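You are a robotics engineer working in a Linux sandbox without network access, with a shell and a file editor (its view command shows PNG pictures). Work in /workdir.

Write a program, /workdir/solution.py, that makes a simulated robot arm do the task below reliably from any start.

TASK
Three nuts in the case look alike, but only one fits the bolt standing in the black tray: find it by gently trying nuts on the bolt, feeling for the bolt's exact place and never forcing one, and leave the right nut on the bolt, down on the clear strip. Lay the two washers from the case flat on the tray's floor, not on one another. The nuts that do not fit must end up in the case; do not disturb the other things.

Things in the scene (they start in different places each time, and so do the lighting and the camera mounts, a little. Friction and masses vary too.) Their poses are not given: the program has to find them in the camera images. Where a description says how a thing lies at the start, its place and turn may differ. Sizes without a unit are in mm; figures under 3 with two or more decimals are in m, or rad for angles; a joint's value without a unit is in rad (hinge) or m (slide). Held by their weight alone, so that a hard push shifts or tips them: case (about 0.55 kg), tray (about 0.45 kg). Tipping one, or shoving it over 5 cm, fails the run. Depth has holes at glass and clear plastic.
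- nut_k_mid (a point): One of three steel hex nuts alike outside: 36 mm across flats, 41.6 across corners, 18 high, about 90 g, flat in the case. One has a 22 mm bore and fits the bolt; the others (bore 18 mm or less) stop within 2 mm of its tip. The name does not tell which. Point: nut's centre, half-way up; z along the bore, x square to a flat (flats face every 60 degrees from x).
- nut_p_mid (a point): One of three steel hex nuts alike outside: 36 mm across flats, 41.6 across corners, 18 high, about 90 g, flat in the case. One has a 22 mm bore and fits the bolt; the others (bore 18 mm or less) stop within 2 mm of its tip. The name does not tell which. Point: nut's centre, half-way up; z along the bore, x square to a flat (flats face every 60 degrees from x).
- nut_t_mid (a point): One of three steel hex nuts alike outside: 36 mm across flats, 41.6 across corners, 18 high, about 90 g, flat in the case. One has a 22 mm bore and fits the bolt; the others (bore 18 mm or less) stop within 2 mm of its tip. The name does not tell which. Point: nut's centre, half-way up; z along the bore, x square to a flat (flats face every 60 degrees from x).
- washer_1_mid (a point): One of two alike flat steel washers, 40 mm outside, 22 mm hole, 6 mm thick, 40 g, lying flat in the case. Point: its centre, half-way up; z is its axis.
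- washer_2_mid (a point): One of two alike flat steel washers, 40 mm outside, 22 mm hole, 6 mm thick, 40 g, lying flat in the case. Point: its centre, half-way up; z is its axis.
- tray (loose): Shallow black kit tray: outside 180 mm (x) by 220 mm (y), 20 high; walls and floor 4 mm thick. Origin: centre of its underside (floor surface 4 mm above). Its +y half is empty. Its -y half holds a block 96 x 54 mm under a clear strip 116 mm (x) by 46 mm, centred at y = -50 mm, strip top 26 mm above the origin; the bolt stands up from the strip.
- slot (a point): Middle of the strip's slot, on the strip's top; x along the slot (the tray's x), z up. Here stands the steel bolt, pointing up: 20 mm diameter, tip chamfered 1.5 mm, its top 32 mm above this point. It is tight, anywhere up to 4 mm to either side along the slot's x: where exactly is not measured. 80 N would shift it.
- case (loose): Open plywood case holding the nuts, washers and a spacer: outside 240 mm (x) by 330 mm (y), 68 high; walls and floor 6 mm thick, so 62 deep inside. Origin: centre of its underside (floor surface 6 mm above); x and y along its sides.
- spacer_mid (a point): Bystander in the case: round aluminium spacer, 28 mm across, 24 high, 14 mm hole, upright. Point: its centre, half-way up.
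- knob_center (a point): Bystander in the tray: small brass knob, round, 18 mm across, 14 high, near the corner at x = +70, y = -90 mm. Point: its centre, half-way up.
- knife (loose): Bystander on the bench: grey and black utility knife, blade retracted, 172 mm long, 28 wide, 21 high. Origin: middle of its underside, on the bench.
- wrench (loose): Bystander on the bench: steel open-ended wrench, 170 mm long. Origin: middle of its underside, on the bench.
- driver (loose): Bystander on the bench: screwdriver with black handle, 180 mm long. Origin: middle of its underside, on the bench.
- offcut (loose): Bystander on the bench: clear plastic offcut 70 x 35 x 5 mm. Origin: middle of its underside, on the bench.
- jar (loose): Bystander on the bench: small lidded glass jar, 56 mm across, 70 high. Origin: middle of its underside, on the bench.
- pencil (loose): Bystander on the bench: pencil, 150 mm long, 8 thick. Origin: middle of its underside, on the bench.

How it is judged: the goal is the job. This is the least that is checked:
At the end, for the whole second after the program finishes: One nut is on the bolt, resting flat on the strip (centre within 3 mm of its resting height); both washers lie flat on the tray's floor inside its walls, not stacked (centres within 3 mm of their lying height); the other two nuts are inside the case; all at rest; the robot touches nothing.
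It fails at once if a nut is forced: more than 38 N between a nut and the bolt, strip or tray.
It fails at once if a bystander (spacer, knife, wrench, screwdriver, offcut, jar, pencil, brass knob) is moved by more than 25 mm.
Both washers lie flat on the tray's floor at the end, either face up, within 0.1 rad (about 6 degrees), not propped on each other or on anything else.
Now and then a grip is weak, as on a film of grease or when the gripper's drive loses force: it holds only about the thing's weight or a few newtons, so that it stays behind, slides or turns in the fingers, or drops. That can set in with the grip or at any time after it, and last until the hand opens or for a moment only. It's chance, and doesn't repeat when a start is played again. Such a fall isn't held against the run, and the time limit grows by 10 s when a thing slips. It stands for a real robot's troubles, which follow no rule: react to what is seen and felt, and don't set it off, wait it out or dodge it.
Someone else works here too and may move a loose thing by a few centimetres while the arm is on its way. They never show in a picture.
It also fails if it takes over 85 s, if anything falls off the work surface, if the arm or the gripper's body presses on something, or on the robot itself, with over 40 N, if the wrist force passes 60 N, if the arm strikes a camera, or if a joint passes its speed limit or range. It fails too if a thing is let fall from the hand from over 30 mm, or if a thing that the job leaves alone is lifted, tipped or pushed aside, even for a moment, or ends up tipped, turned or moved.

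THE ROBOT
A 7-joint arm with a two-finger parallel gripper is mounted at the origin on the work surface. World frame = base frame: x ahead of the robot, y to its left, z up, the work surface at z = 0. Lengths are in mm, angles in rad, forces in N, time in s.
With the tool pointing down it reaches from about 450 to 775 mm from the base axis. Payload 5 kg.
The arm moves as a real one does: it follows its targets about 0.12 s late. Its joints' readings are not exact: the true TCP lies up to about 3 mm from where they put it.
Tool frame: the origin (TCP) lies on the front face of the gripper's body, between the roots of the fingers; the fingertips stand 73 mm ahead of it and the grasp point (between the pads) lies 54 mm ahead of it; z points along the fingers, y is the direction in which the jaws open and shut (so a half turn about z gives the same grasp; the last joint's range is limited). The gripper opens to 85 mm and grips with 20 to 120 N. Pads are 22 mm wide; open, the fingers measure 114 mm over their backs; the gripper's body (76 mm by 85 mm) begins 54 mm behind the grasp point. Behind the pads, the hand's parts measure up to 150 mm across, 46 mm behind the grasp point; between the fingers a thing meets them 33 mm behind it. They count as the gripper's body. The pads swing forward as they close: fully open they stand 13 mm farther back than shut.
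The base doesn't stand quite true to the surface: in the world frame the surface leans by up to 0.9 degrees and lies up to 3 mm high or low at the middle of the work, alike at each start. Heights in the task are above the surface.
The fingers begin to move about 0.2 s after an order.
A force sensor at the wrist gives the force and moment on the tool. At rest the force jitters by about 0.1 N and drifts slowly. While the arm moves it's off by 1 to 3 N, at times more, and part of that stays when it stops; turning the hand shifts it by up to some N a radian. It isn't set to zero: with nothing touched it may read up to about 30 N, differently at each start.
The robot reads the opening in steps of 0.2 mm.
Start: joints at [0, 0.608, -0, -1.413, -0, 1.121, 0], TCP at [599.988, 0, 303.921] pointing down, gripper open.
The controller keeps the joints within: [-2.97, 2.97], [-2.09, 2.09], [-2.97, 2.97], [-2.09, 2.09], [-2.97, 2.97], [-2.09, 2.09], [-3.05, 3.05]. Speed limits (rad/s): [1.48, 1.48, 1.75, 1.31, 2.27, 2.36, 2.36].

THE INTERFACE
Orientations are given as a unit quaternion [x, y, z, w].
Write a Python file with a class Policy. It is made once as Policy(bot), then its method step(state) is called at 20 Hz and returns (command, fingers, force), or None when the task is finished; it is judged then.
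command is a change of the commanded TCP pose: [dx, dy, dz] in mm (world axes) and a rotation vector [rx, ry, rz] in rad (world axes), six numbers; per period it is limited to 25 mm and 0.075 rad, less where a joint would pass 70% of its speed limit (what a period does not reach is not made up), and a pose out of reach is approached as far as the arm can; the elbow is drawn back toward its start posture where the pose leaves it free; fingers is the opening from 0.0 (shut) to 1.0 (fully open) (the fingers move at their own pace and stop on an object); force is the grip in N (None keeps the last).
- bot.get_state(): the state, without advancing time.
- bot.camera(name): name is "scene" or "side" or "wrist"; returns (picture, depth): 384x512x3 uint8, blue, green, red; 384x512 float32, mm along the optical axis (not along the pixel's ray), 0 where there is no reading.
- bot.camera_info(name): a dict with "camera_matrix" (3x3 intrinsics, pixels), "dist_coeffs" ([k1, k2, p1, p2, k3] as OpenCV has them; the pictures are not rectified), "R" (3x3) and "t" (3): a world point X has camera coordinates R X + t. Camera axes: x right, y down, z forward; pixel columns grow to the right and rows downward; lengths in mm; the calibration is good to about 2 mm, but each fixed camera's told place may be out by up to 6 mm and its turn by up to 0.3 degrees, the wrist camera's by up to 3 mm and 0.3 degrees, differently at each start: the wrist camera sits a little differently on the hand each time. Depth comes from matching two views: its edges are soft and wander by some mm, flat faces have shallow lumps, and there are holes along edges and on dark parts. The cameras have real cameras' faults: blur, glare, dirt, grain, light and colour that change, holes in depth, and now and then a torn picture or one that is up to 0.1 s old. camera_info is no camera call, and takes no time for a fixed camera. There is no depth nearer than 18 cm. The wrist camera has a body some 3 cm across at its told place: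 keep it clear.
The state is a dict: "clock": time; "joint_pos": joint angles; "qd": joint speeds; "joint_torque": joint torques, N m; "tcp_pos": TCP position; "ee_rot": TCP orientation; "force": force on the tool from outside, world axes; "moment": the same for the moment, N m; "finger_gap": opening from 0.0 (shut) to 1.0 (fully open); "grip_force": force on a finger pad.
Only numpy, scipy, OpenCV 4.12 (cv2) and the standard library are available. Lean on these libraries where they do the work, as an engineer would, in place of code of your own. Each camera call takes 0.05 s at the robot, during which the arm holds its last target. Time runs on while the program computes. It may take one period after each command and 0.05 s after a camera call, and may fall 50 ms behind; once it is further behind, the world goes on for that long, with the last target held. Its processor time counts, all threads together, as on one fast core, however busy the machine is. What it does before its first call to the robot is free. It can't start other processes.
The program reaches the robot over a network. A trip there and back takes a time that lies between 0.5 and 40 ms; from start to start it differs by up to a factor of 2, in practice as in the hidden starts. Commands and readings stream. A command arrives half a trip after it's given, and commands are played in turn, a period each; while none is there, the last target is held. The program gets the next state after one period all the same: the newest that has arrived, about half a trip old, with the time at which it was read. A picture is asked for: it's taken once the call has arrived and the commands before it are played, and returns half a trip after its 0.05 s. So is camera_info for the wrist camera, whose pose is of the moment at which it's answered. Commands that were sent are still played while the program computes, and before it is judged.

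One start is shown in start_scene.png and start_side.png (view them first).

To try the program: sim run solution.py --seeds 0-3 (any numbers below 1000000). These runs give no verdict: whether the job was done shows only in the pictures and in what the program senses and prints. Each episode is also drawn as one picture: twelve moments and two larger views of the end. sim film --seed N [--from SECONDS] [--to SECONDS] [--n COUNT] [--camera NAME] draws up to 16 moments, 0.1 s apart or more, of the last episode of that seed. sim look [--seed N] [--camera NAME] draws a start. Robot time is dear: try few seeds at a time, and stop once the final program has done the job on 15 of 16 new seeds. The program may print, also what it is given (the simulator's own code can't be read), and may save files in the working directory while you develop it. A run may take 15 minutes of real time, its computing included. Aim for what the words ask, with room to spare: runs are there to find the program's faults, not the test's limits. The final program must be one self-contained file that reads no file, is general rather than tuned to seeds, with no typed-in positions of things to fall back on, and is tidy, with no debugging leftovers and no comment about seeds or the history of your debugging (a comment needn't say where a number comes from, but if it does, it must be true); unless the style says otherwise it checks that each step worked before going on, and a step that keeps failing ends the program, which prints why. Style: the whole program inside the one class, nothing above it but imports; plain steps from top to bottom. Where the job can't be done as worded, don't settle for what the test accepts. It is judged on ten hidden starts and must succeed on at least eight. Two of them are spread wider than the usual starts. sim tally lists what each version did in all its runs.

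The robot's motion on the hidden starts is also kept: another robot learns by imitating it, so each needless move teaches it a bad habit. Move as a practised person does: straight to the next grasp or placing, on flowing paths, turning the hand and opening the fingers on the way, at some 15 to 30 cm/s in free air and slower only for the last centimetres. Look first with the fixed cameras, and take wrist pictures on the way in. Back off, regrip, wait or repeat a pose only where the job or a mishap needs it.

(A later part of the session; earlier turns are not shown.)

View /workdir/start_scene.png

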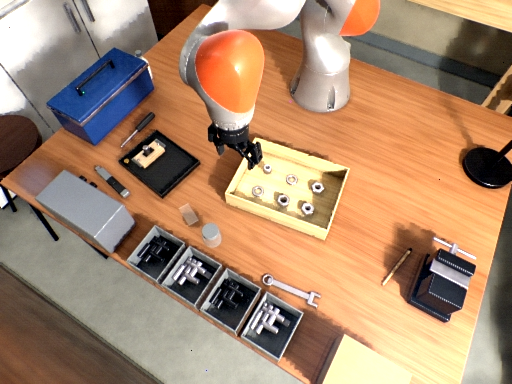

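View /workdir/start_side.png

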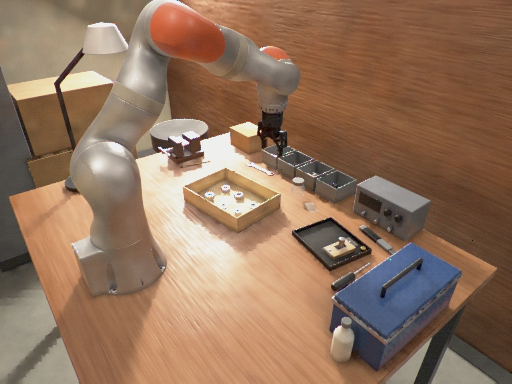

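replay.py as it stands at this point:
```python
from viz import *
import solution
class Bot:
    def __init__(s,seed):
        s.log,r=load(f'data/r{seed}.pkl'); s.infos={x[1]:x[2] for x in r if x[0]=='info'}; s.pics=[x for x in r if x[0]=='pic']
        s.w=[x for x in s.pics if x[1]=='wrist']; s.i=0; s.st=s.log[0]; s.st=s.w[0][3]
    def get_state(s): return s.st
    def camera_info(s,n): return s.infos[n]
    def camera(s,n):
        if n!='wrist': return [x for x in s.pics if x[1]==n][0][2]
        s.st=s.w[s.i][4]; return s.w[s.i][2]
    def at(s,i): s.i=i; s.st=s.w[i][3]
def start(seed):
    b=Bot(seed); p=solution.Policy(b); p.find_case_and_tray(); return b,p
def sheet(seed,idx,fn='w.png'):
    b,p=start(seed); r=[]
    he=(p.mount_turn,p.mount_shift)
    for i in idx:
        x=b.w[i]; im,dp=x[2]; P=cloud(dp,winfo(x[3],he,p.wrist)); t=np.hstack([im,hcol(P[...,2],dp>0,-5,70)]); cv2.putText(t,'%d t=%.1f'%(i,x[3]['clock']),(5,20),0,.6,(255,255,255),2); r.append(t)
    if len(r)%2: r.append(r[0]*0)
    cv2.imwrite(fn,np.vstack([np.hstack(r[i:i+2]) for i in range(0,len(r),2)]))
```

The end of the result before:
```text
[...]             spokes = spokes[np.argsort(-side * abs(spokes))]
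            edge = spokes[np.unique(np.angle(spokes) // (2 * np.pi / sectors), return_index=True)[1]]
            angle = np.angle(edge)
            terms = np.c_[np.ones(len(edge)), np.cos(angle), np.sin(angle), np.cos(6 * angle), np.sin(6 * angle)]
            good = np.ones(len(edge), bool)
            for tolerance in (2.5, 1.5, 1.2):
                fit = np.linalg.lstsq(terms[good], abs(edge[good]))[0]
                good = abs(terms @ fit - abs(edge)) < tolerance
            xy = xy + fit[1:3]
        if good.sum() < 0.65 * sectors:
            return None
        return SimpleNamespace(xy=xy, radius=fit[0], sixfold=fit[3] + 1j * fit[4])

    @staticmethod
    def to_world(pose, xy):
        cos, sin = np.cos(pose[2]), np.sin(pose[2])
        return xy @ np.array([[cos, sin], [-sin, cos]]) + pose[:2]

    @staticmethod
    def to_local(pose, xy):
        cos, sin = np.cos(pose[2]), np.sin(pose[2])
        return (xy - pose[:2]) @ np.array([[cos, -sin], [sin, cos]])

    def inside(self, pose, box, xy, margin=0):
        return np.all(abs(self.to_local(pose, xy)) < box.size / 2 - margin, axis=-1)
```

```bash
cd /workdir; python3 - <<'E'
from replay import *
import glob,re
lag=[];odd=[];n=0;miss=0;tot=0;bores=[];tops=[];six=[]
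for f in sorted(glob.glob('data/r[0-9]*.pkl')):
    s=int(re.findall(r'\d+',f)[0]); b,p=start(s); lv=[]; t=np.array([l['clock'] for l in b.log])
    for i,x in enumerate(b.w):
        b.at(i); v=p.look(); n+=1; lv.append(v.level)
        k=np.searchsorted(t,x[3]['clock']-1e-6)-1
        if k>0 and 'come_over/' in b.log[k]['tag']: lag.append((np.linalg.norm(v.pose[:2]-b.log[k]['cmd'][:2]),np.linalg.norm(x[4]['tcp_pos'][:2]-b.log[k]['cmd'][:2])))
        P=v.points[::5]; r=P[:,2]-6*p.inside(p.case,p.CASE,P[:,:2])-4*p.inside(p.tray,p.TRAY,P[:,:2])
        if np.mean(r<-3.5)>.08: odd.append((s,i,'low %.2f'%np.mean(r<-3.5)))
        for q in p.parts:
            if q.view is v and np.linalg.norm(q.xy-v.pose[:2])<15 and p.inside(p.case,p.CASE,q.xy,30): tops.append(q.top-q.kind.thick-6)
    lv=np.array(lv)
    odd+=[(s,int(i),'level %.1f'%(lv[i]-np.median(lv))) for i in np.flatnonzero(abs(lv-np.median(lv))>2.8)]
    bores.append(sorted([np.median(q.bores) for q in p.known(p.NUT)])[::-1][:2])
lag=np.array(lag);print(n,'lag',np.percentile(lag,[50,90,99,100],axis=0).T);print(odd);print('tops',np.percentile(tops,[0,5,95,100]))
B=np.array([b for b in bores if len(b)==2]);print(B.min(0),B.max(0))
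E
```

```bash
cd /workdir; sed -n 328,680p solution.py
```

```text
672 lag [[0.6  0.71 1.23 1.31]
 [0.18 0.24 0.37 0.56]]
[]
tops [-0.23 -0.16  0.26  0.37]
[21.68 17.03] [23.04 19.55]
```

```text
        for _ in range(3):
            view = yield from self.come_over(spot, yaw, self.PART_VIEW)
            spot = self.nut_spot(nut, yaw)
            if self.is_near(spot, yaw):
                break
        self.glide(xy=spot)
        floor = self.plane_z(view.plane, spot) + self.CASE.wall
        yield from self.set_down(floor, 4 + self.slip_in_fingers(view))

    def set_down(self, floor, doubt):
        """Lowers the held part until it is felt on the floor, lets go and looks at it."""
        part, expected = self.held, floor + self.hang
        touch = yield from self.feel_down(expected + doubt, expected - 5, self.FLOOR_CREEP)
        if touch is not None and touch > expected + 20:
            yield from self.back_off(f"something is in the way of the {part.kind.name}")
        yield from self.let_go(part)
        view = yield from self.rise_and_look(self.CLEAR_HEIGHT + part.kind.thick)
        if part.view is not view:
            part.lost = True
            raise self.Mishap(f"the {part.kind.name} is not seen where it was set down")
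        return view

    def let_go(self, part):
        self.held, self.opening = None, part.kind.opening
        part.xy = self.command[:2]
        yield from self.wait_until(lambda: self.gap() > self.WIDEST, 0.8)

    def rise_and_look(self, height):
        here = self.command[:2]
        self.glide(z=self.bench_z(here) + height + 60)
        yield from self.move_until(lambda: self.state["tcp_pos"][2] > self.bench_z(here) + height)
        return self.look()

    def search_for(self, part):
        """Looks for a lost part where it was last, then in the tray and case, then all around."""
        self.opening = part.kind.opening
        around = part.xy + np.array([(-120, 0), (0, 200), (120, 0), (0, -200)])
        for k, spot in enumerate([part.xy, part.xy - (40, 0), self.tray[:2], self.case[:2], *around]):
            height = self.WIDE_VIEW if k else self.BOLT_VIEW
            view = yield from self.come_over(spot, self.goal()[3], height)
            if part.lost and part.kind is self.NUT:
                yield from self.recover_nut(part, view)
            if not part.lost:
                return
        raise self.Failure(f"a lost {part.kind.name} is nowhere to be seen")

    def recover_nut(self, nut, view):
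        """A nut that is not seen lying flat may have fallen onto the bolt, or onto its side."""
        bolt = None if self.fitted else self.find_bolt(view)
        if bolt is not None and self.nut_is_seated(view, bolt):
            nut.lost, self.fitted = False, nut
        for _ in range(3):
            standing = nut.lost and self.find_standing_nut(view)
            if standing:
                self.opening = 0
                view = yield from self.come_over(standing.xy, standing.yaw, self.CASE_VIEW)
                standing = self.find_standing_nut(view)
            if standing:
                view = yield from self.tip_over(nut, standing)

    def tip_over(self, nut, standing):
        """Pushes a standing nut over by its top edge, toward free floor, and looks at it."""
        self.unmap(standing.xy)
        floor, edge = standing.top - self.NUT.width, standing.top - 7
        back = self.NUT.thick / 2 + self.PAD_WIDTH / 2 + 5
        axis = np.array([np.cos(standing.yaw), np.sin(standing.yaw)])
        ways = [way for way in (axis, -axis) if self.room(standing.xy - back * way, standing.yaw, edge, 0) > -2]
        if not ways:
            raise self.Failure("there is no room to tip over a nut that fell on its side")
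        way = max(ways, key=lambda way: self.room(standing.xy + 27 * way, standing.yaw, floor, self.NUT.opening))
        start = self.hand_over(standing.xy - back * way, standing.yaw)
        z = self.bench_z(start) + edge + self.reach(0) + self.reach_error
        self.glide(xy=start, yaw=standing.yaw)
        self.glide(z=z, delay=4)
        yield from self.move_until(lambda: False)
        self.glide(xy=start + 28 * way, z=z + 8, speed=40)         # the edge rises as it tips
        yield from self.move_until(lambda: False)
        self.opening = self.NUT.opening
        return (yield from self.come_over(standing.xy + 27 * way, standing.yaw, self.BOLT_VIEW))

    # ---------------------------------------------------------------- choosing poses

    def tray_yaw(self):
        """The hand's yaw that has the jaws open along the tray's y."""
        return (self.tray[2] + np.pi / 2) % np.pi - np.pi / 2

    def plan_grasp(self, part, preferred, room):
        """The grasp nearest the preferred yaw that leaves that much room around the hand.

        A nut is taken by its flats, a leaning washer across its level diameter. In a tight
        place any yaw will do, and the part may be held off-centre.
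        """
        if part.kind is self.NUT:
            yaws = part.corner + np.pi / 3 * np.arange(-2, 3)
        elif part.tilt > 0.2:
            yaws = part.uphill + np.pi * np.arange(-1, 2)
        else:
            yaws = preferred + np.pi / 12 * np.arange(-6, 7)

        def grasp(yaw, shift):
            xy = self.to_world(np.r_[part.xy, yaw], np.array([shift, 0]))
            gap = self.room(xy, yaw, part.top - part.kind.thick, part.kind.opening, besides=part.xy)
            merit = min(gap, room) - 3 * abs(yaw - preferred) - 0.1 * abs(shift)
            return SimpleNamespace(xy=xy, yaw=yaw, room=gap, merit=merit)

        best = max((grasp(yaw, 0) for yaw in yaws if abs(yaw) < 2), key=lambda g: g.merit)
        if best.room < 1:
            yaws = np.r_[preferred, np.arange(-1.8, 1.9, 0.09)]
            best = max((grasp(yaw, shift) for yaw in yaws for shift in (0, -4, 4)),
                       key=lambda g: g.merit + 2 * min(g.room, room))
        return best

    def washer_spot(self, preferred, distance):
        """A spot on the tray's empty half, in its frame: in reach, that far from other parts."""
        spots = np.mgrid[-45:46:10, 25:56:10].reshape(2, -1).T
        places = self.to_world(self.tray, spots)
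        others = np.reshape([part.xy for part in self.parts if part is not self.held], (-1, 2))
        free = np.linalg.norm(places[:, None] - others, axis=2).min(axis=1, initial=distance)
        radii = np.linalg.norm(places, axis=1)
        strain = abs(radii - np.clip(radii, self.NEAREST + 15, self.FARTHEST - 15))
        return spots[np.argmax(free - strain - 0.3 * np.linalg.norm(spots - preferred, axis=1))]

    def nut_spot(self, nut, yaw):
        steps = 15 * np.mgrid[-3:4, -3:4].reshape(2, -1).T
        spots = [nut.home + step for step in steps
                 if self.inside(self.case, self.CASE, nut.home + step, 40)]
        return max(spots, key=lambda spot: min(self.room(spot, yaw, self.CASE.wall, self.NUT.opening), 4)
                   - 0.05 * np.linalg.norm(spot - nut.home))

    def room(self, xy, yaw, base, opening, besides=None):
        """Least gap between the mapped things and the hand, with its tips at height base.

        The part that lies at besides is not in the way. Without one, an open hand needs
        room for a part between its fingers too.
        """
        low = np.maximum((xy - 80 - self.MAP_CORNER) // self.CELL, 0).astype(int)
        patch = self.map[low[0]:low[0] + 160 // self.CELL, low[1]:low[1] + 160 // self.CELL] - base
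        up = patch[patch > 3.5]
        cells = (np.argwhere(patch > 3.5) + low + 0.5) * self.CELL + self.MAP_CORNER
        local = abs(self.to_local(np.r_[xy, yaw], cells))
        finger = np.interp(up, (22, 34), (15, 33))         # the links stand out behind the pads
        gaps = np.maximum(local[:, 0] - 14, local[:, 1] - opening / 2 - finger)
        if besides is not None:
            gaps = gaps[(np.linalg.norm(cells - besides, axis=1) > 27) | (up > 30)]
        elif opening:
            gaps = np.minimum(gaps, np.hypot(*local.T) - self.WIDEST / 2)
        return gaps.min(initial=50)

    def hand_over(self, xy, yaw):
        """Where the hand has the jaws' middle, or the held part, over a spot that was seen."""
        side = np.mean(self.side_errors) if self.side_errors else 0
        ahead = self.ahead if self.held else 0
        return self.to_world(np.r_[xy, yaw], -np.array([ahead, side]))

    @staticmethod
    def reach(opening):
        """How far the fingertips stand ahead of the TCP: they swing on a 57 mm link."""
        return 16.6 + np.sqrt(56.7 ** 2 - (opening / 2 - 5.5) ** 2)

    # ---------------------------------------------------------------- moving

    def come_over(self, xy, yaw, height):
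        """Arrives over a spot and looks at it while the hand is coming down past height."""
        across = self.travel(xy, yaw, height)
        left = len(self.queue) - across - 2
        yield from self.move_until(lambda: len(self.queue) <= left)
        view = self.look()
        if abs(view.level - self.level) > 3:       # an old picture shows the bench too low
            view = self.look()
        self.level = view.level
        if np.linalg.norm(view.pose[:2] - self.command[:2]) > 4:
            self.command = np.r_[view.pose[:2], self.command[2:]]     # the move was cut short
        return view

    def come_over_tray(self, spot, height, find_place):
        """Brings the held part over a spot in the tray's frame, following a tray that moved.

        find_place(view) gives the exact place from the picture taken there, or None.
        """
        for _ in range(4):
            yaw = self.tray_yaw()
            view = yield from self.come_over(self.hand_over(self.to_world(self.tray, spot), yaw), yaw, height)
            place = find_place(view) if self.follow_tray(view) else None
            if place is None:
                height += 30
            elif self.is_near(place, self.tray_yaw()):
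                self.glide(xy=self.hand_over(place, yaw))
                return view, place
            else:
                spot = self.to_local(self.tray, place)
        raise self.Failure("the wrist camera does not show the tray and its bolt")

    def travel(self, xy, yaw, height):
        """Queues one arc: up, across, and down through height. Gives the periods until across."""
        xy = xy * np.clip(np.linalg.norm(xy), self.NEAREST, self.FARTHEST) / np.linalg.norm(xy)
        bench = self.bench_z(xy)
        self.ease_off()
        top = bench + height + min(0.2 * np.linalg.norm(xy - self.goal()[:2]), 38)
        if self.goal()[2] < top:
            self.glide(z=top)
        zs = self.command[2] + np.cumsum(self.queue[:, 2])
        self.glide(xy=xy, yaw=yaw, delay=int(np.sum(zs < bench + self.CLEAR_HEIGHT - 15)))
        across = len(self.queue)

        fall = self.goal()[2] - (bench + height - 25)
        speed = np.clip(1.5 * fall, 110, 150)
        fallen = fall * np.cumsum(self.profile(fall, speed))
        lead = int(np.searchsorted(fallen, fall - 25)) - 2
        across = max(across, lead)
        self.glide(z=bench + height - 25, speed=speed, delay=across - lead)
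        return across

    def glide(self, xy=None, z=None, yaw=None, speed=None, delay=0):
        """Adds a smooth move to those under way, so that one blends into the next."""
        goal = self.goal()
        change = np.zeros(4)
        change[:2] = 0 if xy is None else xy - goal[:2]
        change[2] = 0 if z is None else z - goal[2]
        change[3] = 0 if yaw is None else yaw - goal[3]
        speed = speed or (self.LIFT_SPEED if xy is None else self.TRAVEL_SPEED)

        # The elbow limits how fast the hand can go in or out, the more so the straighter it is.
        ends = np.array([goal[:2], goal[:2] + change[:2]])
        radii = np.linalg.norm(ends, axis=1)
        stretch = abs(ends @ change[:2]) / radii * np.interp(radii, (500, 700, 775), (1, 1.5, 2.2))
        length = max(np.linalg.norm(change[:3]), *stretch, abs(change[3]) * speed / self.TURN_SPEED)
        path = np.outer(np.r_[0, np.cumsum(self.profile(length, speed))], change)

        # A straight line that passes too near the base is bent around it.
        line = goal[:2] + path[:, :2]
        inner = min(self.NEAREST, *radii)
        path[:, :2] += line * np.maximum(inner / np.linalg.norm(line, axis=1, keepdims=True) - 1, 0).round(6)
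        self.enqueue(np.diff(path, axis=0), delay)

    def profile(self, length, speed):
        """Share of a move done in each period: it eases in, cruises and eases out."""
        ease = int(np.clip(np.sqrt(abs(length)), 2, 8))
        cruise = max(int(np.ceil(abs(length) / speed / self.PERIOD)), ease // 2 + 1)
        shares = np.convolve(np.ones(cruise), np.hanning(ease + 2)[1:-1])
        return shares / shares.sum()

    def enqueue(self, changes, delay=0):
        end = delay + len(changes)
        self.queue = np.pad(self.queue, ((0, max(end - len(self.queue), 0)), (0, 0)))
        self.queue[delay:end] += changes

    def ease_off(self):
        """Lets all queued motion die away, except for a rise."""
        rise = np.maximum(self.queue[:, 2], 0) if self.goal()[2] > self.command[2] else 0
        self.queue = self.queue * np.interp(range(len(self.queue)), (0, 7), (0.9, 0))[:, None]
        if np.any(rise):
            self.queue[:, 2] = rise
        self.trim_queue()

    def trim_queue(self):
        self.queue = self.queue[:len(np.trim_zeros(self.queue.any(axis=1), "b"))]

    def jump_to(self, z):
        """Drops all queued motion and sets the height at once, to unload a contact."""
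        self.queue = np.array([[0, 0, z - self.command[2], 0]])

    def feel_down(self, slow_from, lowest, creep, speed=None):
        """Goes down, creeping from slow_from on. Gives the z of the touch, or None.

        Once the grip has faltered the part may hang lower, so the creep begins higher up.
        """
        wary = self.faltered
        slow_from += self.SLIP * wary
        if self.goal()[2] > slow_from:
            self.glide(z=slow_from, speed=speed)
        self.unloaded = np.median(self.wrenches, axis=0)
        while self.state["tcp_pos"][2] > lowest:
            if len(self.queue) < 2:
                self.enqueue([[0, 0, -creep * self.PERIOD, 0]])
            yield from self.tick()
            z = self.state["tcp_pos"][2]
            push = self.wrenches[-1][2] - self.unloaded[2]
            in_free_air = z > slow_from + 8 and not speed
            if push > (self.BUMP_FORCE if in_free_air else self.TOUCH_FORCE):
                self.jump_to(z + (3 if in_free_air else 0.5))
                return z
            if push < 1 or in_free_air:
                self.unloaded = np.median(self.wrenches, axis=0)
            if self.faltered and not wary:
                wary, slow_from = True, slow_from + self.SLIP
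                self.queue[:, 2] = 0
                self.glide(z=min(slow_from, self.command[2]), speed=speed)
                self.trim_queue()
        return None

    def move_until(self, done):
        """Plays the queued motion until done() or its end; backs off if it bumps."""
        while len(self.queue) and not done():
            yield from self.tick()
            push = (self.wrenches[-1] - np.median(self.wrenches, axis=0))[:3]
            if np.linalg.norm(push) > self.BUMP_FORCE and self.command[2] <= self.sent[0][2]:
                yield from self.back_off("the hand bumped into something")

    def back_off(self, why):
        self.queue = np.array([self.hand_pose() + (0, 0, 5, 0) - self.command])
        yield from self.finish_moving()
        raise self.Mishap(why)

    def wait_until(self, done, seconds):
        for _ in range(round(seconds / self.PERIOD)):
            if done():
                return
            yield from self.tick()

    def finish_moving(self):
        yield from self.wait_until(lambda: False, (len(self.queue) + 3) * self.PERIOD)

    def tick(self):
        """Sends one period's command, then checks the grip and the arm's following."""
        change = self.queue[0] if len(self.queue) else np.zeros(4)
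        self.queue = self.queue[1:]
        self.command = self.command + change
        self.sent.append(self.command)
        yield change
        self.wrenches.append(np.r_[self.state["force"], self.state["moment"]])

        if self.held and self.gap() < self.held.kind.width - 5:
            part, self.held = self.held, None
            part.lost, part.xy = True, self.state["tcp_pos"][:2]
            self.ease_off()
            raise self.Mishap(f"the {part.kind.name} slipped from the fingers")
        self.faltered = bool(self.held) and (self.faltered or abs(self.state["grip_force"] - self.GRIP) > 4)

        # The controller does not make up for motion that it had to cut short.
        error = self.hand_pose() - self.command
        lost = error * (np.ptp(self.sent, axis=0) == 0) * (abs(error) > (1, 1, 1.5, 0.01))
        if lost.any() and len(self.sent) == self.sent.maxlen:
            self.command = self.command + lost
            self.enqueue(np.outer(self.profile(np.linalg.norm(lost), 50), -lost))

    def goal(self):
        return self.command + self.queue.sum(axis=0)

    def hand_pose(self):
        tool_x = Rotation.from_quat(self.state["ee_rot"]).as_matrix()[:, 0]
        return np.r_[self.state["tcp_pos"], np.arctan2(tool_x[1], tool_x[0])]

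    def gap(self):
        return self.state["finger_gap"] * self.FULL_OPENING

    def distance_to(self, xy):
        return np.linalg.norm(xy - self.state["tcp_pos"][:2])

    def is_near(self, xy, yaw):
        return self.distance_to(xy) < 15 and abs(yaw - self.command[3]) < 0.2

    # ---------------------------------------------------------------- seeing
```

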